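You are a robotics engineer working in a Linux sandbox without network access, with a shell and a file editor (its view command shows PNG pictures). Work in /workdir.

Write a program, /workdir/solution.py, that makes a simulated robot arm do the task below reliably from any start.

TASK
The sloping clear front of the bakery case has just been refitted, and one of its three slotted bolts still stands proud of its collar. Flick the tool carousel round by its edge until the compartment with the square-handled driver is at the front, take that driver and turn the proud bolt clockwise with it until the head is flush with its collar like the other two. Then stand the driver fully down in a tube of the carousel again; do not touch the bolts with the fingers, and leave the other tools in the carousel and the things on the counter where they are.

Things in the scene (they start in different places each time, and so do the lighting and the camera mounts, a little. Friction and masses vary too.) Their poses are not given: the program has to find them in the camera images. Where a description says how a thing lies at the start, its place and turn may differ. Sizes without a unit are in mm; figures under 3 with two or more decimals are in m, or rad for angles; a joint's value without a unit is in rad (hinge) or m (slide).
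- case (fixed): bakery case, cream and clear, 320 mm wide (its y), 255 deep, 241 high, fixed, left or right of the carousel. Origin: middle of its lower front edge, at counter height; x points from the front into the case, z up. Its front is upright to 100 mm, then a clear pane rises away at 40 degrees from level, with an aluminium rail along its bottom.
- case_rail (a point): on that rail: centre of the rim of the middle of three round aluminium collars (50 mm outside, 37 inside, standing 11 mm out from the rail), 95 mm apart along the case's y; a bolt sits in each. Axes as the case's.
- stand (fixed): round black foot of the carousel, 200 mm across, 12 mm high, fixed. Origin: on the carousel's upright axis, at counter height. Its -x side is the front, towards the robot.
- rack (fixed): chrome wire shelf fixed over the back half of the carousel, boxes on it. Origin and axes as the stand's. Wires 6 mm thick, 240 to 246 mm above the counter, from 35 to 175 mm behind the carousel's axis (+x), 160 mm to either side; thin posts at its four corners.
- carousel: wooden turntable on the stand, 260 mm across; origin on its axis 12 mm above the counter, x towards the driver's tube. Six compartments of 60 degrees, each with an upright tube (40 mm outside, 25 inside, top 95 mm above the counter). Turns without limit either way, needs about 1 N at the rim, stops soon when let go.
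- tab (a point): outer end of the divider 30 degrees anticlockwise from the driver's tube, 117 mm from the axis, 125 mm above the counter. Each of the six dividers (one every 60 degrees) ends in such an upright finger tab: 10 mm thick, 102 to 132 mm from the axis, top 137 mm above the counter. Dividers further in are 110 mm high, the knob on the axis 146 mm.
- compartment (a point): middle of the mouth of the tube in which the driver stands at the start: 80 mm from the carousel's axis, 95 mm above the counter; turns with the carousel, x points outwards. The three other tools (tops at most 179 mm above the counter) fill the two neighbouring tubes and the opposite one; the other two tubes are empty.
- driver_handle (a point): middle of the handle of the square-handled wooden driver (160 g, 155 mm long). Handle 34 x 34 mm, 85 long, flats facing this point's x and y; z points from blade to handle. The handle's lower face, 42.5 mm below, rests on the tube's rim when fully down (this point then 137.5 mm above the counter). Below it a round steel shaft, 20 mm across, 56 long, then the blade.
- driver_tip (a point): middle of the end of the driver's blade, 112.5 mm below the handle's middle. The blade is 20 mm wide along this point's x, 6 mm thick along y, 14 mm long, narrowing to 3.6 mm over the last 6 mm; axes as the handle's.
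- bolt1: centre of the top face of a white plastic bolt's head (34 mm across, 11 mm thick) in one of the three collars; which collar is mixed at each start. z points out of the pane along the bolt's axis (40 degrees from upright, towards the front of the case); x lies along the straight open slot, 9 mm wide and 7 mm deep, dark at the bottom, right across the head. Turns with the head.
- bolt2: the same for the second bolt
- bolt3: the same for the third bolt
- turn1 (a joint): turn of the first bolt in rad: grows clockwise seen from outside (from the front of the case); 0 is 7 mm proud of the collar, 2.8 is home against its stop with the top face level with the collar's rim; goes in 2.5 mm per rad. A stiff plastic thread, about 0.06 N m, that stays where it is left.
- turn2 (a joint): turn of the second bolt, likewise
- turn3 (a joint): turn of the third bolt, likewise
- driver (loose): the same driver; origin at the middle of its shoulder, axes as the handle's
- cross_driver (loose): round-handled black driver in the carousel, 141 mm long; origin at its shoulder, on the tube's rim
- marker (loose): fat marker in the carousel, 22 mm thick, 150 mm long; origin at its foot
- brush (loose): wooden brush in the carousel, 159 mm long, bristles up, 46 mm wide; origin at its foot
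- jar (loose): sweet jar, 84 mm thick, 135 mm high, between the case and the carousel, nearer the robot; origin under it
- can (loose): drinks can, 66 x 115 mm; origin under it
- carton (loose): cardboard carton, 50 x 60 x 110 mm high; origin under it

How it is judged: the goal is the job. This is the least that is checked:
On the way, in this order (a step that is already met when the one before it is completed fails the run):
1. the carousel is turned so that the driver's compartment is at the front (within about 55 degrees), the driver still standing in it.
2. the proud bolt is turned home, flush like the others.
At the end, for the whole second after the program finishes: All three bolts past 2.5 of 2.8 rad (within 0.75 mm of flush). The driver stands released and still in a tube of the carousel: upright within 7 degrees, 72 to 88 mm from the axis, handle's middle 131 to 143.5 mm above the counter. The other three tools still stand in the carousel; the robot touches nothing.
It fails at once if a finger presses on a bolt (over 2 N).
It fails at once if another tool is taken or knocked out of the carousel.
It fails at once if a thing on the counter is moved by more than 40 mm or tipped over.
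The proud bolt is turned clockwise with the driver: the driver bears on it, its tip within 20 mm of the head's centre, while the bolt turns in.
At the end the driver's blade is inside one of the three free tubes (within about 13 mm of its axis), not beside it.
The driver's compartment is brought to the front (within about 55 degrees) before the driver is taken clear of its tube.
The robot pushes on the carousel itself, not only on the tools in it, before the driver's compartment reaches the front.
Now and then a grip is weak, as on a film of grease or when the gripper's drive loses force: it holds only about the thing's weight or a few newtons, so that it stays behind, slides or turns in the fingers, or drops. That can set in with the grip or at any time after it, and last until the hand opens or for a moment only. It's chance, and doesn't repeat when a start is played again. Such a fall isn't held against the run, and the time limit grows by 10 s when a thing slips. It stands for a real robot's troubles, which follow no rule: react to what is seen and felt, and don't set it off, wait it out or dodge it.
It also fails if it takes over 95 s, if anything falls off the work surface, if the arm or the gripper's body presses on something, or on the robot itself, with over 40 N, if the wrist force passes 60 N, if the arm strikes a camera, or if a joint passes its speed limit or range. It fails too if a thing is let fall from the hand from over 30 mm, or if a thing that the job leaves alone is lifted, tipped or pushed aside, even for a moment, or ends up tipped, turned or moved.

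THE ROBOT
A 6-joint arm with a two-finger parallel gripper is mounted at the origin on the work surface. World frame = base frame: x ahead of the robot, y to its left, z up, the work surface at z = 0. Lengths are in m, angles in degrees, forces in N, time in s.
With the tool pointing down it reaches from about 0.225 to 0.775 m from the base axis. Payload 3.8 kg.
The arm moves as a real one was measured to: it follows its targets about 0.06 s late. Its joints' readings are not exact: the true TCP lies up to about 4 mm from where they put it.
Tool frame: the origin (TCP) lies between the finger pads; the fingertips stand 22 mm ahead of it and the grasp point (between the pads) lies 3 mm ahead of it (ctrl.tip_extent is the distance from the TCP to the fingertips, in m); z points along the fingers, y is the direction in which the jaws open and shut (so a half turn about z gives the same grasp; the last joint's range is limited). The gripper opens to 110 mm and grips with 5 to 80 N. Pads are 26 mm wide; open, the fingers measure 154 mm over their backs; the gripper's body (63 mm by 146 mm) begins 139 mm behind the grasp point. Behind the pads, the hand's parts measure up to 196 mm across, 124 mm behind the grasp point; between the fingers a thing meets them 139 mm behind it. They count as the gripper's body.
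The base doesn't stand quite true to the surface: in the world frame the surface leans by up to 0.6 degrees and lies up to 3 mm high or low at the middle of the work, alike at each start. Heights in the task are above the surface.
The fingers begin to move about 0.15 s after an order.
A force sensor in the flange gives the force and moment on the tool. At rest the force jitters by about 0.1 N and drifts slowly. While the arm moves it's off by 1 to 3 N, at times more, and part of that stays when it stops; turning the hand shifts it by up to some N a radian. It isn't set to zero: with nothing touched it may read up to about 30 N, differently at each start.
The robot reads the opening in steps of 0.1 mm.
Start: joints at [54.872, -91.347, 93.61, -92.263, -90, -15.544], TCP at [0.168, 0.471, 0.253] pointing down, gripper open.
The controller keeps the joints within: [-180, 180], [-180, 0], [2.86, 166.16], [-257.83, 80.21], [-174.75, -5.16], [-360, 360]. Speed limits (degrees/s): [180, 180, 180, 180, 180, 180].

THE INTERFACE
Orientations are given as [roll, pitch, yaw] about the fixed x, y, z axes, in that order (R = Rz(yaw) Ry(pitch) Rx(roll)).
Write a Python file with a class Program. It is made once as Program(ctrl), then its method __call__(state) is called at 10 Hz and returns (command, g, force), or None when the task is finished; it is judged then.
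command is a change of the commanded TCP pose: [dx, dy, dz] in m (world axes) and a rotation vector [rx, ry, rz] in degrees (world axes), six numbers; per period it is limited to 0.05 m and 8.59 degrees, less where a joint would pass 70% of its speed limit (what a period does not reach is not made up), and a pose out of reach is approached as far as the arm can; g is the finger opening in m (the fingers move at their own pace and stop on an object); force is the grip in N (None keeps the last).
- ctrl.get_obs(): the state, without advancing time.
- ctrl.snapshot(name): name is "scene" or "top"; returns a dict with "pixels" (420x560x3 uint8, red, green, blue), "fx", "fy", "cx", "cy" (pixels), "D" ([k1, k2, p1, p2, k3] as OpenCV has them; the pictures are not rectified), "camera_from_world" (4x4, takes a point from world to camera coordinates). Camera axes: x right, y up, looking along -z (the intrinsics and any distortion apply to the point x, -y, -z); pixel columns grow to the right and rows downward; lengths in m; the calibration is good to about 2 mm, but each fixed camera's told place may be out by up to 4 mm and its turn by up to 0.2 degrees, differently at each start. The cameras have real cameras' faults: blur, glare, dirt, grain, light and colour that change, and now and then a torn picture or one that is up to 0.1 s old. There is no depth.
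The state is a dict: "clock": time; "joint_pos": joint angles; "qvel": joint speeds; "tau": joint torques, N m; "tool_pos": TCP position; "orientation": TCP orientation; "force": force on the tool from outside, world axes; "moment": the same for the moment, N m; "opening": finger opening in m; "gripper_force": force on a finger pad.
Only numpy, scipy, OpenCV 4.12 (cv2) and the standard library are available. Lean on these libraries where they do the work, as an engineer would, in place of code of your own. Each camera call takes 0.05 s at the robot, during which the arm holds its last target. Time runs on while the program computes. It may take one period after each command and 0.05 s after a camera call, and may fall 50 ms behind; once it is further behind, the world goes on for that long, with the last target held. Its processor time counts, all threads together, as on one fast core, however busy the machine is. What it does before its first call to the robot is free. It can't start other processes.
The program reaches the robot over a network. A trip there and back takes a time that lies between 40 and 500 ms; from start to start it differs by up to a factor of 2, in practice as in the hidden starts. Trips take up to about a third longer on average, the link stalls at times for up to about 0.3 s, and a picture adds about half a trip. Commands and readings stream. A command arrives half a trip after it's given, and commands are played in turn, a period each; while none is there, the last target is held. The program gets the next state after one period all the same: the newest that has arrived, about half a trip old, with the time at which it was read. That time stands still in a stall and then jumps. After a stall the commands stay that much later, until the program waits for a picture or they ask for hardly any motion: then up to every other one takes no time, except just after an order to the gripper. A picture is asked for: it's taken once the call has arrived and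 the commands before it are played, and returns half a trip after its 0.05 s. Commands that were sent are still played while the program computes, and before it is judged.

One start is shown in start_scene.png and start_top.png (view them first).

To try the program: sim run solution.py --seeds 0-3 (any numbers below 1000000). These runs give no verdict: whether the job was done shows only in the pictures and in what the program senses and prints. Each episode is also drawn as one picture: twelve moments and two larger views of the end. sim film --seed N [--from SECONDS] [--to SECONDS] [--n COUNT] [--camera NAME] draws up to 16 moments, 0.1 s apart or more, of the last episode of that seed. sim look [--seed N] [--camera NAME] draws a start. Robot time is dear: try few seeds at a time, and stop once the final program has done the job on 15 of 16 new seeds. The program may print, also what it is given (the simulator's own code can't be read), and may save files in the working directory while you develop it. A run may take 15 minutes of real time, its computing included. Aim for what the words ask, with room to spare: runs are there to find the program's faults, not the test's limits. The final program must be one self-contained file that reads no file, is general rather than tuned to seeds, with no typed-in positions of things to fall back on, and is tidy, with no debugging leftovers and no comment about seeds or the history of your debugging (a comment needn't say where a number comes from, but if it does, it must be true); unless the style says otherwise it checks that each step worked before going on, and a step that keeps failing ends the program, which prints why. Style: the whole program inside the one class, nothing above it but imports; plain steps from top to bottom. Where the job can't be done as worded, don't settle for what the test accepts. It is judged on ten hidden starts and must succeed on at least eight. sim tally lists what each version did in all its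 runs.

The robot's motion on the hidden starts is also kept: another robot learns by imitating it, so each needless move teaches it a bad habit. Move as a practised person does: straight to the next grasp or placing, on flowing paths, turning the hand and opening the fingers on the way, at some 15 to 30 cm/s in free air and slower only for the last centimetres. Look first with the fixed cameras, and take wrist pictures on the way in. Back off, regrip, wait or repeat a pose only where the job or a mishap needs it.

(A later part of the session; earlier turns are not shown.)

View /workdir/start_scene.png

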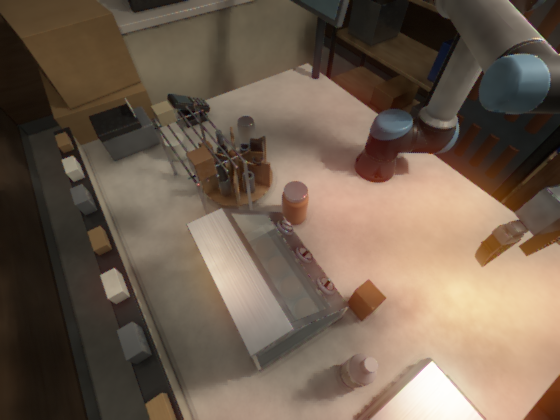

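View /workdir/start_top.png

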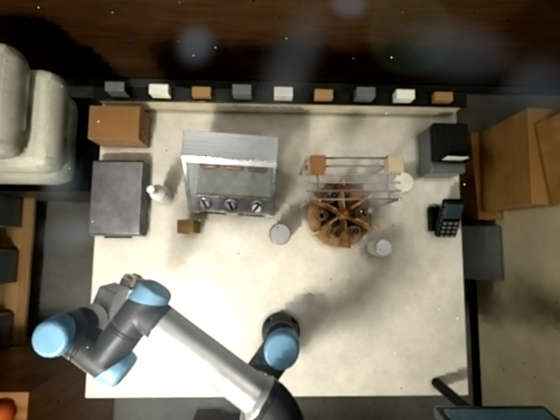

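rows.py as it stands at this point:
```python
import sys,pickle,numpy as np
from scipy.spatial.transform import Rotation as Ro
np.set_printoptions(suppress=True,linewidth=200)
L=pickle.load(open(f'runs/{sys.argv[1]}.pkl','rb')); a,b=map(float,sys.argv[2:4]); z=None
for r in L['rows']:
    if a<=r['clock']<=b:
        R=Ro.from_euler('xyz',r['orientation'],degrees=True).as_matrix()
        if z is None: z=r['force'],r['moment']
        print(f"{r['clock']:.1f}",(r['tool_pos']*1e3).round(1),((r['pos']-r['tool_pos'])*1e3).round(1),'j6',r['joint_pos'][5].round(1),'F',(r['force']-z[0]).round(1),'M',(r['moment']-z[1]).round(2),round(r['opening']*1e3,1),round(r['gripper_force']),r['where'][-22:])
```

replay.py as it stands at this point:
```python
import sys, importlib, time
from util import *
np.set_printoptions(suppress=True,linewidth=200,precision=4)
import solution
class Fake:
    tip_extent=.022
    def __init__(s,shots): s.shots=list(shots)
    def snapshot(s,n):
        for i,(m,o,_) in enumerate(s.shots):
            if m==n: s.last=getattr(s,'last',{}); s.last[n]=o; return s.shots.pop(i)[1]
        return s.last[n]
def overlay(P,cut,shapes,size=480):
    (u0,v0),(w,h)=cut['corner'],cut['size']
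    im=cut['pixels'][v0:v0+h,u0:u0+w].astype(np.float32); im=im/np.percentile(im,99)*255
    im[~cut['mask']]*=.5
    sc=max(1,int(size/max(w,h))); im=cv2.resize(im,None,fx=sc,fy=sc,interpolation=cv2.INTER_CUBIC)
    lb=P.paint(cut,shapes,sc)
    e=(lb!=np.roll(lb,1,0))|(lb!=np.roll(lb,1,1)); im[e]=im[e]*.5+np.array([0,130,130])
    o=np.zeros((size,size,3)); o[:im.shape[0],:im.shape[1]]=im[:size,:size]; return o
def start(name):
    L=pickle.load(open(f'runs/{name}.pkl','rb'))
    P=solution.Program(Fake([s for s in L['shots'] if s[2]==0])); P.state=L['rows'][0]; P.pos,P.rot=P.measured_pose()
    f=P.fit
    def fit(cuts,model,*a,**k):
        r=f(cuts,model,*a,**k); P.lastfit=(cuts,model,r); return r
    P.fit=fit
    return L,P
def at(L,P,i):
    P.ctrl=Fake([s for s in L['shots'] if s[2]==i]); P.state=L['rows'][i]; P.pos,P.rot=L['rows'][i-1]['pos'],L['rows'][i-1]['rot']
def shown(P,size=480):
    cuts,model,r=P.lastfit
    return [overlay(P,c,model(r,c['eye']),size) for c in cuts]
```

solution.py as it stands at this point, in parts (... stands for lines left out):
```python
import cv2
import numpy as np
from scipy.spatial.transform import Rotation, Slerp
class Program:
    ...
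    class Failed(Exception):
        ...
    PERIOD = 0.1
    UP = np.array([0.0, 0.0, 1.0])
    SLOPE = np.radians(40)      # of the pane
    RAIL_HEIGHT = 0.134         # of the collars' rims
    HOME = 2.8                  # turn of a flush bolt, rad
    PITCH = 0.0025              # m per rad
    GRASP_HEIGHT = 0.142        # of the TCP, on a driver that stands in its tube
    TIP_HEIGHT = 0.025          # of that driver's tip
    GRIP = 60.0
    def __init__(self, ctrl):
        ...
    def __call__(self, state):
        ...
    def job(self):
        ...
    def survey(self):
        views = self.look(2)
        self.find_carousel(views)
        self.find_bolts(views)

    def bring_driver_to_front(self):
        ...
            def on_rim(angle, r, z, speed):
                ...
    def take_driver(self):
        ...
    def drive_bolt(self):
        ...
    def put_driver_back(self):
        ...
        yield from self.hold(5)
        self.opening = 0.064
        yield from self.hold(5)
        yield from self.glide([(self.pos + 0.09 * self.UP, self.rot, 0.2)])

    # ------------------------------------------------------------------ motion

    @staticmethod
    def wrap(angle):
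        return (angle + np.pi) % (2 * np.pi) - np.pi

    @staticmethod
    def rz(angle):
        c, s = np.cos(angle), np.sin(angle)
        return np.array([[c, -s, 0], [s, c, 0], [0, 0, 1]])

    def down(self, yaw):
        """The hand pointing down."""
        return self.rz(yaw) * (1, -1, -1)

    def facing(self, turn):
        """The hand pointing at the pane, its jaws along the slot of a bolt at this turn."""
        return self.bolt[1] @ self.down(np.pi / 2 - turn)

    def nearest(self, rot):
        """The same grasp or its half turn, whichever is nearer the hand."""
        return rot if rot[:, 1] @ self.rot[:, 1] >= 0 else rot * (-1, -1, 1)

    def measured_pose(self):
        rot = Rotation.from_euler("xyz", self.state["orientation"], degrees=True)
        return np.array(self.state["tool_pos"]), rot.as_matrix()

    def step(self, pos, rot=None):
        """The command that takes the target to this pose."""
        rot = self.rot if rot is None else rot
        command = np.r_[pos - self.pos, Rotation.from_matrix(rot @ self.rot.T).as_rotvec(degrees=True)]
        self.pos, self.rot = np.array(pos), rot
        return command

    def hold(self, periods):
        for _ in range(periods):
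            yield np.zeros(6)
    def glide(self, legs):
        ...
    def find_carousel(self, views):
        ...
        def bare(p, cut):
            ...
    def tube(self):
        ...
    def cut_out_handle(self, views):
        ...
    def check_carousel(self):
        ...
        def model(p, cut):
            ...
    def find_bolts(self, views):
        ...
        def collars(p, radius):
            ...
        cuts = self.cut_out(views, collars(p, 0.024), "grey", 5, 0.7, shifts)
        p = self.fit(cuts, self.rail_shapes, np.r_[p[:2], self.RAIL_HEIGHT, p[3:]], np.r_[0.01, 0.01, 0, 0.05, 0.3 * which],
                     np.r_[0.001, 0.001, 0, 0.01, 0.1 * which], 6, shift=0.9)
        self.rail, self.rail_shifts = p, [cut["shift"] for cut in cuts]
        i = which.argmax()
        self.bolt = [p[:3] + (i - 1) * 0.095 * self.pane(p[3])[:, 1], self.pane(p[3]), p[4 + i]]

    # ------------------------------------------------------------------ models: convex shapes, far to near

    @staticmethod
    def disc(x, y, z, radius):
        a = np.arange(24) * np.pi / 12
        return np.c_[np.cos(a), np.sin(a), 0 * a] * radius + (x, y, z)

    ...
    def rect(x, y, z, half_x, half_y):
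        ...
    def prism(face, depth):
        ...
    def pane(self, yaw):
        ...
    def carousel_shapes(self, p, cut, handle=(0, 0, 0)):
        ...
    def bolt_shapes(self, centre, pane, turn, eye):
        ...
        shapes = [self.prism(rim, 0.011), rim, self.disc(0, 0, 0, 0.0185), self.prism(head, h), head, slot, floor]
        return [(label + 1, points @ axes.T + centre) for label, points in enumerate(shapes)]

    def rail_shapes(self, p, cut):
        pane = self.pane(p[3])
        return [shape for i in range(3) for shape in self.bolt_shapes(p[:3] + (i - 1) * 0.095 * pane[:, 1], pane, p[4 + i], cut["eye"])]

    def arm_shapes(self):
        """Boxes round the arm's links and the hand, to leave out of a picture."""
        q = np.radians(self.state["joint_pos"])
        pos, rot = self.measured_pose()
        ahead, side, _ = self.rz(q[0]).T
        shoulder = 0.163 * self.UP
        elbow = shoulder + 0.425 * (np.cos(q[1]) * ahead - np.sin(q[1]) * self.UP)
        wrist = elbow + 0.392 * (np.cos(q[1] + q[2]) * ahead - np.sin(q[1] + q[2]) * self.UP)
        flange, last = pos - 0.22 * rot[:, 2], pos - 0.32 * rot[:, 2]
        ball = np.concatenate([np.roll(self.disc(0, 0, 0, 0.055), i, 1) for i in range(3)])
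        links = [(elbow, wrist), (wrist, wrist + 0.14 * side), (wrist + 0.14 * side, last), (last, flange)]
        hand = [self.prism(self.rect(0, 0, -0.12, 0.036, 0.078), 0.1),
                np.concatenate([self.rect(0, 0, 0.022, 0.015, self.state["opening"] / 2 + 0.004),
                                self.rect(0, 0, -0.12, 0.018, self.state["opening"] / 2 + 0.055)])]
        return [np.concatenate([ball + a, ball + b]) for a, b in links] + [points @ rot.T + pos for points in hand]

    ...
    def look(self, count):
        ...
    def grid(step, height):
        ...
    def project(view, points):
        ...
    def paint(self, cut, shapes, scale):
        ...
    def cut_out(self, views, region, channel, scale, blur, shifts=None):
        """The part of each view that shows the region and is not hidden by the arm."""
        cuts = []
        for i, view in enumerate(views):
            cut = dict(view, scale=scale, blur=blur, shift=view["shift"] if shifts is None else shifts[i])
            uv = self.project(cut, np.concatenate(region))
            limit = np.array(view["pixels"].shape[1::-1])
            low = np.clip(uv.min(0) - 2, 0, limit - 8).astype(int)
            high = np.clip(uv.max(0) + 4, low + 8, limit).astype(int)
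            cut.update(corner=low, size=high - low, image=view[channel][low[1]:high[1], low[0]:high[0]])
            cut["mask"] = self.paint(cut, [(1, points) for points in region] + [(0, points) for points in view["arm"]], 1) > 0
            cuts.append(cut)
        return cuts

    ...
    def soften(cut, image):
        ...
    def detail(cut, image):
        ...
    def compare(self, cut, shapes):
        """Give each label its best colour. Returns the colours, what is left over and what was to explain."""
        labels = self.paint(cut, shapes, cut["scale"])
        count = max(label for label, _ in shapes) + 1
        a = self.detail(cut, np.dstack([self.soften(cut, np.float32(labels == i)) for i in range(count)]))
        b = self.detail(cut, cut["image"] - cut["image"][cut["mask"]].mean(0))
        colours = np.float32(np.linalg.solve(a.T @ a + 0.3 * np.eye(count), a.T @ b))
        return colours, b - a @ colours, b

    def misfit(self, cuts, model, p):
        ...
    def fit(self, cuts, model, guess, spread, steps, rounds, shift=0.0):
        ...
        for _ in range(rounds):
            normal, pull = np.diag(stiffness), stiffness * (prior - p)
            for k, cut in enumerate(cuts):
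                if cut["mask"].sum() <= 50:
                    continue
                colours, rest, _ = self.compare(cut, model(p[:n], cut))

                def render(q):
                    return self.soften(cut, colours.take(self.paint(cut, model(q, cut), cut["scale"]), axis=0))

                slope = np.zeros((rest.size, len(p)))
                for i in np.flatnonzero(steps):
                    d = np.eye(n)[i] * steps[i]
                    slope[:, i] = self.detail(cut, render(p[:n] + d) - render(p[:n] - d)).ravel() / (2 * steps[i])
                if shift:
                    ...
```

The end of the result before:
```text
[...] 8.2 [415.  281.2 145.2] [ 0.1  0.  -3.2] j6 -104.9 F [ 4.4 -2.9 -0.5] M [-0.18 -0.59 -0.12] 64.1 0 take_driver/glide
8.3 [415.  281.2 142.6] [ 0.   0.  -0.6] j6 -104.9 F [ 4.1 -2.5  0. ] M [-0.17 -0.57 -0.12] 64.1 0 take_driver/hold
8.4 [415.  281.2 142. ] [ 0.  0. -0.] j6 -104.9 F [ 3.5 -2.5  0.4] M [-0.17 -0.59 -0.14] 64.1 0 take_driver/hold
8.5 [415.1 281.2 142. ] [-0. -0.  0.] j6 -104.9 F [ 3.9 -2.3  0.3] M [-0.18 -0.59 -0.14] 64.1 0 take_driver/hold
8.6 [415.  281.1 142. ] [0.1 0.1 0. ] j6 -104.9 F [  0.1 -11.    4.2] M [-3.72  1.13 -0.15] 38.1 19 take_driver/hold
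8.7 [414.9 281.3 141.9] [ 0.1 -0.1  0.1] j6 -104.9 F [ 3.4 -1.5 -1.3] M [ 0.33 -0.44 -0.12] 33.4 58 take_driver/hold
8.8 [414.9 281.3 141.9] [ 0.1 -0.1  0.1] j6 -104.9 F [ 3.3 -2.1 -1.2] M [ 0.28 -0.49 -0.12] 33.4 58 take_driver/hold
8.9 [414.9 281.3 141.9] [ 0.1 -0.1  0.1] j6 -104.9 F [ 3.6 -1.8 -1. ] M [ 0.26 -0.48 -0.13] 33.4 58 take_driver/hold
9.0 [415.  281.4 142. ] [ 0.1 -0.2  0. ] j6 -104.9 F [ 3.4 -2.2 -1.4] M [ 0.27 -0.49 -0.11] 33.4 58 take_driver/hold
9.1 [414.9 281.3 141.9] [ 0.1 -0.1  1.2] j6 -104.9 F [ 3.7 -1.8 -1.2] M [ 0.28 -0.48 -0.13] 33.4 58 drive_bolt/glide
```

```bash
cd /workdir; python3 rows.py s4 20 21.2; python3 rows.py s2 20.2 21.2;python3 rows.py s0 3.2 4.8; python3 rows.py s4 8.2 11
```

```text
20.1 [429.2 107.7 154.5] [ 0.1 -0.  -4.5] j6 -89.4 F [0. 0. 0.] M [0. 0. 0.] 31.6 60 put_driver_back
20.1 [429.2 107.7 152.5] [ 0.1 -0.  -4.5] j6 -89.4 F [ 0.2  0.1 -0.7] M [-0.01 -0.   -0.01] 31.6 60 put_driver_back
20.2 [429.2 107.7 150.5] [ 0.1 -0.  -4.5] j6 -89.4 F [ 0.3  0.3 -0.2] M [-0.02  0.   -0.  ] 31.6 60 put_driver_back
20.4 [429.2 107.6 148.5] [ 0.  -0.  -4.5] j6 -89.4 F [ 0.  -0.3 -0.3] M [-0.    0.   -0.01] 31.6 60 put_driver_back
20.4 [429.2 107.6 146.5] [ 0.1  0.  -4.5] j6 -89.4 F [-0.   0.1 -0.1] M [-0.01  0.01 -0.02] 31.6 60 put_driver_back
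20.6 [429.7 107.7 145.3] [-0.5 -0.  -3.3] j6 -89.4 F [-4.9  0.1 24.6] M [0.58 1.81 0.07] 31.6 60 put_driver_back/hold
20.6 [430.6 107.7 144.5] [-1.3 -0.1 -2.5] j6 -89.4 F [-5.9  0.3 39.7] M [0.76 2.15 0.04] 31.6 60 put_driver_back/hold
20.8 [430.8 107.8 144.4] [-1.6 -0.2 -2.4] j6 -89.4 F [-6.6  0.6 40.2] M [0.91 2.41 0.05] 31.6 60 put_driver_back/hold
20.9 [430.8 107.8 144.4] [-1.6 -0.2 -2.4] j6 -89.4 F [-6.3  0.5 39.6] M [0.92 2.32 0.04] 31.6 60 put_driver_back/hold
20.9 [430.8 107.8 144.4] [-1.6 -0.2 -2.4] j6 -89.4 F [-6.1  0.4 39.5] M [0.91 2.31 0.06] 31.6 60 put_driver_back/hold
21.1 [430.8 107.8 144.4] [-1.6 -0.2 -2.4] j6 -89.4 F [-6.2  0.6 39.6] M [0.91 2.31 0.06] 31.6 60 put_driver_back/hold
21.1 [430.9 107.8 144.5] [-1.6 -0.2 -2.5] j6 -89.4 F [-6.3  0.3 39.2] M [0.92 2.31 0.05] 31.6 60 put_driver_back/hold
20.3 [415.  281.2 152. ] [ 0.  0. -4.] j6 -104.9 F [0. 0. 0.] M [0. 0. 0.] 31.4 60 put_driver_back
20.4 [415.  281.2 150. ] [ 0.1 -0.  -4. ] j6 -104.9 F [ 0.3  0.4 -0.8] M [ 0.02 -0.01 -0.01] 31.4 60 put_driver_back
20.5 [415.  281.2 148. ] [ 0.  0. -4.] j6 -104.9 F [ 0.1 -0.1 -0. ] M [ 0.03 -0.02 -0.01] 31.4 60 put_driver_back
20.6 [415.  281.2 146. ] [ 0.  0. -4.] j6 -104.9 F [-0.1 -0.4 -0.5] M [ 0.03 -0.    0.01] 31.4 60 put_driver_back
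20.7 [415.7 281.5 145.1] [-0.6 -0.3 -3.1] j6 -104.9 F [-4.2 -0.9 25.2] M [0.17 1.67 0.02] 31.4 60 put_driver_back/hold
20.8 [416.3 281.8 144.4] [-1.3 -0.6 -2.4] j6 -104.9 F [-4.4 -1.  36.7] M [ 0.13  2.02 -0.01] 31.4 60 put_driver_back/hold
20.9 [416.4 281.9 144.5] [-1.4 -0.7 -2.5] j6 -104.9 F [-4.7 -0.8 35.3] M [ 0.12  2.11 -0.  ] 31.4 60 put_driver_back/hold
21.0 [416.4 281.9 144.5] [-1.3 -0.7 -2.5] j6 -104.9 F [-4.5 -0.8 35.2] M [ 0.15  2.07 -0.01] 31.4 60 put_driver_back/hold
21.1 [416.4 281.9 144.5] [-1.3 -0.8 -2.5] j6 -104.9 F [-4.7 -0.8 34.8] M [0.16 2.07 0.01] 31.4 60 put_driver_back/hold
21.2 [416.4 281.9 144.5] [-1.3 -0.7 -2.5] j6 -104.9 F [-4.5 -0.9 35.1] M [ 0.14  2.07 -0.01] 31.4 60 put_driver_back/hold
3.2 [404.1 410.4 227.9] [ 25.   -9.8 -12.2] j6 85.1 F [0. 0. 0.] M [0. 0. 0.] 0.4 0 _driver_to_front/glide
3.3 [418.  406.1 224.3] [ 17.3 -11.7 -22.4] j6 91.0 F [ 1.  -0.   0.5] M [-0.02 -0.11 -0.02] 0.4 0 _driver_to_front/glide
3.4 [428.4 400.9 216. ] [  9.4 -11.9 -30.7] j6 94.8 F [-0.2 -0.3  2. ] M [-0.06 -0.08 -0.03] 0.4 0 _driver_to_front/glide
3.5 [435.  394.9 202.7] [  4.2  -9.1 -32.3] j6 96.3 F [ 1.2  0.5 -0.2] M [-0.14 -0.08 -0.04] 0.4 0 _driver_to_front/glide
3.6 [437.8 389.5 186.4] [  1.9  -4.8 -29. ] j6 96.1 F [-0.8 -0.4 -1.8] M [-0.21  0.01 -0.03] 0.4 0 _driver_to_front/glide
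3.7 [439.1 386.1 171.3] [ -0.4  -1.8 -24.3] j6 95.8 F [-0.2 -1.  -0.2] M [-0.21  0.02 -0.03] 0.4 0 _driver_to_front/glide
3.8 [439.5 384.7 158.2] [ -4.  -2. -18.] j6 95.6 F [ 0.5 -0.7 -0.1] M [-0.14  0.01 -0.04] 0.4 0 _driver_to_front/glide
3.9 [438.6 384.1 147.7] [ -9.8  -5.1 -10.5] j6 95.1 F [ 0.7 -0.3 -1.9] M [-0.06 -0.03 -0.04] 0.4 0 _driver_to_front/glide
4.0 [435.4 382.6 140.7] [-17.  -10.3  -3.7] j6 93.5 F [-0.   1.4 -1.2] M [ 0.   -0.1  -0.04] 0.4 0 _driver_to_front/glide
4.1 [428.9 379.  137.4] [-22.5 -16.   -0.4] j6 90.0 F [ 6.6  4.5 -0.4] M [ 1.35 -1.71  0.01] 0.4 3 _driver_to_front/glide
4.2 [419.  372.7 137.1] [-24.6 -21.5  -0.1] j6 84.5 F [3.1 2.5 1.6] M [ 0.72 -0.34 -0.01] 0.4 1 _driver_to_front/glide
4.3 [407.2 363.6 137.1] [-23.2 -25.6  -0.1] j6 77.3 F [2.  2.9 1.1] M [ 0.64 -0.1  -0.  ] 0.4 1 _driver_to_front/glide
4.4 [395.3 352.  137.2] [-19.7 -28.6  -0.2] j6 69.2 F [0.2 4.  0.8] M [ 0.54 -0.    0.03] 0.4 1 _driver_to_front/glide
4.5 [384.8 338.8 137.2] [-15.6 -31.   -0.2] j6 60.6 F [ 1.7  3.9 -0. ] M [0.56 0.04 0.05] 0.4 1 _driver_to_front/glide
4.6 [376.3 324.3 137.3] [-11.4 -32.8  -0.3] j6 51.8 F [2.5 5.1 0.9] M [0.6  0.1  0.07] 0.4 1 _driver_to_front/glide
4.7 [369.7 308.8 137.2] [ -6.9 -34.   -0.2] j6 42.7 F [1.2 3.6 1.6] M [0.64 0.14 0.1 ] 0.4 1 _driver_to_front/glide
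4.8 [365.3 292.5 137.2] [ -2.3 -34.6  -0.2] j6 33.3 F [1.3 4.8 0.1] M [0.66 0.12 0.13] 0.4 1 _driver_to_front/glide
8.3 [429.2 107.6 142. ] [ 0.  0. -0.] j6 -89.4 F [0. 0. 0.] M [0. 0. 0.] 64.1 0 take_driver/hold
8.4 [429.3 107.6 142. ] [-0.  0.  0.] j6 -89.4 F [ 0.2 -0.3 -0. ] M [-0.    0.02 -0.  ] 64.1 0 take_driver/hold
8.5 [429.3 107.6 142. ] [-0. -0. -0.] j6 -89.4 F [ 0.2 -0.3 -0. ] M [-0.01  0.01 -0.01] 46.9 0 take_driver/hold
8.6 [429.4 107.6 142.1] [-0.1  0.1 -0.1] j6 -89.4 F [ 0.7 -1.2 -0.2] M [-0.26 -0.25 -0.  ] 33.1 59 take_driver/hold
8.7 [429.4 107.6 142.1] [-0.1  0.1 -0.1] j6 -89.4 F [ 0.3 -1.2 -0.2] M [-0.23 -0.24  0.  ] 33.1 59 take_driver/hold
8.8 [429.4 107.5 142.1] [-0.1  0.1 -0.1] j6 -89.4 F [ 0.6 -0.9  0.1] M [-0.23 -0.25 -0.01] 33.1 59 take_driver/hold
8.9 [429.4 107.5 142.1] [-0.1  0.1 -0.1] j6 -89.4 F [ 0.5 -0.8 -0. ] M [-0.23 -0.24 -0.  ] 33.1 59 take_driver/hold
9.0 [429.4 107.5 142.1] [-0.1  0.1  1.1] j6 -89.4 F [ 0.4 -0.9  0. ] M [-0.23 -0.25  0.01] 33.1 59 drive_bolt/glide
9.1 [429.4 107.5 142.1] [-0.2  0.1  4.3] j6 -89.4 F [ 0.7 -1.4 -0.3] M [-0.24 -0.3  -0.02] 33.1 59 drive_bolt/glide
9.2 [429.3 107.5 142.7] [ 0.   0.1 11.2] j6 -89.4 F [ 1.3 -1.3 -2.7] M [-0.36 -0.38  0.  ] 33.1 59 drive_bolt/glide
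9.3 [429.3 107.5 145.4] [-0.   0.1 20. ] j6 -89.4 F [ 1.5 -1.5 -3.3] M [-0.39 -0.42 -0.  ] 33.1 59 drive_bolt/glide
9.4 [429.1 107.6 151.4] [ 0.2  0.  28.1] j6 -89.4 F [ 0.9 -0.5 -3. ] M [ 0.02 -0.21 -0.  ] 31.6 62 drive_bolt/glide
9.5 [429.1 107.7 161.6] [ 0.1 -0.  32.9] j6 -89.4 F [ 0.6 -0.6 -3.2] M [ 0.02 -0.11 -0.01] 31.6 60 drive_bolt/glide
9.6 [429.2 107.7 175. ] [-0.5 -0.  35.4] j6 -89.4 F [ 0.3 -1.1 -3. ] M [ 0.02 -0.08 -0.  ] 31.6 60 drive_bolt/glide
9.7 [429.2 107.6 189.7] [-2.8 -0.  39.4] j6 -89.4 F [ 1.3 -1.  -3. ] M [ 0.03 -0.1  -0.  ] 31.6 60 drive_bolt/glide
9.8 [429.  107.7 205.4] [-6.6 -0.  45.3] j6 -89.4 F [ 1.4 -0.6 -3.2] M [ 0.24 -0.6  -0.  ] 31.6 60 drive_bolt/glide
9.9 [427.2 107.6 223.2] [-10.3  -0.3  51.2] j6 -89.4 F [ 0.5 -0.7 -3.6] M [-0.04 -0.04  0.01] 31.6 60 drive_bolt/glide
10.0 [423.7 107.6 243.9] [-11.1  -6.5  48.7] j6 -89.4 F [-0.3  0.4 -1.4] M [-0.01 -0.06 -0.01] 31.6 60 drive_bolt/glide
10.1 [418.7 107.4 266.9] [ -8.7 -20.1  36.2] j6 -89.5 F [ 1.1 -0.1 -1. ] M [0.17 0.06 0.01] 31.6 60 drive_bolt/glide
10.2 [414.2 103.1 287.1] [ -4.9 -37.3  19. ] j6 -90.0 F [-0.9  0.3 -1.5] M [ 0.26  0.12 -0.  ] 31.6 60 drive_bolt/glide
10.3 [411.1  91.6 300. ] [ -1.9 -50.8   5.5] j6 -91.2 F [ 0.6  0.5 -1.8] M [0.25 0.18 0.01] 31.6 60 drive_bolt/glide
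10.4 [409.8  72.5 305.3] [ -0.6 -56.7  -0.4] j6 -93.3 F [-0.8  1.1 -1.2] M [0.09 0.23 0.01] 31.6 60 drive_bolt/glide
10.5 [409.4  48.6 305.6] [ -0.2 -57.8  -1.3] j6 -96.0 F [-0.6 -0.  -1.9] M [-0.09  0.28 -0.01] 31.6 60 drive_bolt/glide
10.6 [409.3  23.6 305. ] [ -0.2 -57.7  -1.2] j6 -99.0 F [-0.1 -0.1 -2. ] M [-0.13  0.41 -0.01] 31.6 60 drive_bolt/glide
10.7 [409.2  -1.5 304.4] [ -0.2 -57.7  -1.2] j6 -102.2 F [ 1.4  1.7 -1.7] M [-0.16  0.56  0.  ] 31.6 60 drive_bolt/glide
10.8 [409.2 -26.4 303.8] [ -0.1 -57.7  -1.2] j6 -105.5 F [-0.3 -0.9 -1.8] M [-0.15  0.68  0.01] 31.6 60 drive_bolt/glide
10.9 [409.2 -51.4 303.2] [ -0.2 -57.8  -1.2] j6 -108.8 F [-0.8 -0.3  0.3] M [-0.18  0.82  0.  ] 31.6 60 drive_bolt/glide
11.0 [409.2 -76.4 302.6] [ -0.2 -57.8  -1.2] j6 -112.0 F [ 0.5 -0.4 -1.7] M [-0.18  0.94  0.01] 31.6 60 drive_bolt/glide
```

```bash
cd /workdir; python3 - <<'E'
s=open('solution.py').read()
def rep(a,b,n=1):
    global s
    assert s.count(a)>=1,a
    s=s.replace(a,b)
rep('''        views = self.look(2)
        self.find_c''','''        views = self.first_views = self.look(2)
        self.find_c''')
rep('''    # ------------------------------------------------------------------ models''','''    def find_tip(self):
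        """See how the hand holds the driver, in the same pixels in which the bolts were found."""
        views = self.look(1)
        pos, rot = self.measured_pose()

        def cut_out(region, scale, blur):
            cuts = self.cut_out([dict(view, arm=[]) for view in views], region, "tone", scale, blur, self.rail_shifts)
            for cut, first in zip(cuts, self.first_views):
                (u, v), (w, h) = cut["corner"], cut["size"]
                cut["backdrop"] = first["tone"][v:v + h, u:u + w]
            return cuts

        def model(p, cut, crosswise=False):
            return self.held_shapes(pos + p[:3], rot, p[3:], cut, crosswise)

        def around(p, back, ahead, radius):
            tip, axes = self.held_pose(p[3:])
            return (self.prism(self.disc(0, 0, ahead, radius), back + ahead) @ axes.T + tip) @ rot.T + pos + p[:3]

        p = np.r_[0, 0, 0, self.held]
        spread, steps = [0.004, 0.004, 0.004, 0.003, 0.004, 0.03], [0.001, 0.001, 0.001, 0.001, 0.001, 0.02]
        hand = self.prism(self.rect(0, 0, 0.03, 0.028, 0.06), 0.1) @ rot.T + pos
        cuts = cut_out([hand, around(p, 0.12, 0.015, 0.03)], 4, 0.8)
        p = self.fit(cuts, model, p, spread, steps, 6)
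        self.dbg = self.lastfit if hasattr(self, "lastfit") else None
        cuts = cut_out([around(p, 0.022, 0.005, 0.016)], 6, 0.7)
        lean = [self.misfit([c], lambda p, cut: model(p, cut, True), p) - self.misfit([c], model, p) for c in cuts]
        return np.r_[p, lean]

    # ------------------------------------------------------------------ models''')
rep('''    def arm_shapes''','''    @staticmethod
    def held_pose(held):
        """The driver's tip and axes in the tool frame, from its offset across the pads, its reach and its tilt."""
        across, reach, tilt = held
        axes = Rotation.from_rotvec([0, tilt, 0]).as_matrix()
        return np.array([across, 0, 0]) + reach * axes[:, 2], axes

    def held_shapes(self, pos, rot, held, cut, crosswise):
        tip, axes = self.held_pose(held)
        eye = (cut["eye"] - pos) @ rot
        seen_from = (eye - tip) @ axes
        blade = np.concatenate([self.rect(0, 0, 0, 0.0018, 0.01), self.prism(self.rect(0, 0, -0.006, 0.003, 0.01), 0.008)])
        shoulder = self.rect(0, 0, -0.07, 0.017, 0.017)
        driver = [(1, blade @ self.rz(np.pi / 2 * crosswise)), (1, self.prism(self.disc(0, 0, -0.014, 0.01), 0.056)),
                  (2, self.prism(shoulder, 0.085))]
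        driver += [(3 + i % 2, self.prism(shoulder[[i - 1, i]], 0.085)) for i in range(4) if self.rz(i * np.pi / 2)[:, 0] @ seen_from > 0.017]
        wedge = np.array([(0, 0, 0.022), (0, 0.002, 0.022), (0, 0.012, 0), (0, 0.022, -0.024), (0, 0.034, -0.06), (0, 0.038, -0.096), (0, 0, -0.096)])
        edge = np.array([np.copysign(0.013, eye[0]), 0, 0])
        fingers = []
        for side in np.array([-1, 1]) * np.sign(eye[1]):
            profile = (wedge + (0, 0.0165, 0)) * (1, side, 1)
            fingers.append([(5 + len(fingers), np.concatenate([profile + edge, profile - edge])), (7, profile + edge)])
        shapes = fingers[0] + [(label, points @ axes.T + tip) for label, points in driver] + fingers[1]
        return [(label, points @ rot.T + pos) for label, points in shapes]

    def arm_shapes''')
rep('''image=view[channel][low[1]:high[1], low[0]:high[0]])''','''backdrop=0, image=view[channel][low[1]:high[1], low[0]:high[0]])''')
rep('''        a = self.detail(cut, np.dstack([self.soften(cut, np.float32(labels == i)) for i in range(count)]))
        b = self.detail(cut, cut["image"] - cut["image"][cut["mask"]].mean(0))
''','''        cover = np.dstack([self.soften(cut, np.float32(labels == i)) for i in range(count)])
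        image = cut["image"] - cut["backdrop"] * cover[..., :1]
        a, b = self.detail(cut, cover), self.detail(cut, image - image[cut["mask"]].mean(0))
''')
rep('''                    return self.soften(cut, colours.take(self.paint(cut, model(q, cut), cut["scale"]), axis=0))
''','''                    image = self.soften(cut, palette.take(self.paint(cut, model(q, cut), cut["scale"]), axis=0))
                    return image[..., 1:] + cut["backdrop"] * image[..., :1]
''')
rep('''cut))

                def render''','''cut))
                palette = np.float32(np.c_[np.arange(len(colours)) == 0, colours])

                def render''')
rep('''                cut["backdrop"] = first["tone"][v:v + h, u:u + w]
''','''                cut["backdrop"] = first["tone"][v:v + h, u:u + w] - first["tone"][v:v + h, u:u + w].mean((0, 1))
''')
rep('''        return colours, b - a @ colours, b''','''        return colours, b - a @ colours, self.detail(cut, cut["image"] - cut["image"][cut["mask"]].mean(0))''')
open('solution.py','w').write(s)
E
cat > r3.py <<'E'
from replay import *
out=[]
for n in sys.argv[1:]:
    L,P=start(n); v=P.first_views=P.look(2); P.find_bolts(v)
    i=[s[2] for s in L['shots'] if 'drive_bolt' in L['rows'][s[2]]['where']][0]
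    at(L,P,i); P.held=[0,.117,0]
    for rep in range(2):
        t=time.time(); r=P.find_tip(); print(n,(r[:5]*1e3).round(1),np.degrees(r[5]).round(1),r[6:],round(time.time()-t,2))
    out+=shown(P)
save('t.png',grid(out[:16],4))
E
python3 r3.py s0 s1 s2 s3 s4 s5
```

View /workdir/t.png

```text
s0 [ -1.4  -3.2   4.5  -0.2 114.6] 0.7 [0.081  0.0177] 0.21
s0 [ -1.5  -3.4   4.5  -0.2 115.4] 0.7 [0.0905 0.0093] 0.19
Traceback (most recent call last):
  File "/workdir/r3.py", line 9, in <module>
    out+=shown(P)
         ~~~~~^^^
  File "/workdir/replay.py", line 32, in shown
    return [overlay(P,c,model(r,c['eye']),size) for c in cuts]
                        ~~~~~^^^^^^^^^^^^
  File "/workdir/solution.py", line 290, in model
    return self.held_shapes(pos + p[:3], rot, p[3:], cut, crosswise)
           ~~~~~~~~~~~~~~~~^^^^^^^^^^^^^^^^^^^^^^^^^^^^^^^^^^^^^^^^^
  File "/workdir/solution.py", line 371, in held_shapes
    eye = (cut["eye"] - pos) @ rot
           ~~~^^^^^^^
IndexError: only integers, slices (`:`), ellipsis (`...`), numpy.newaxis (`None`) and integer or boolean arrays are valid indices
```

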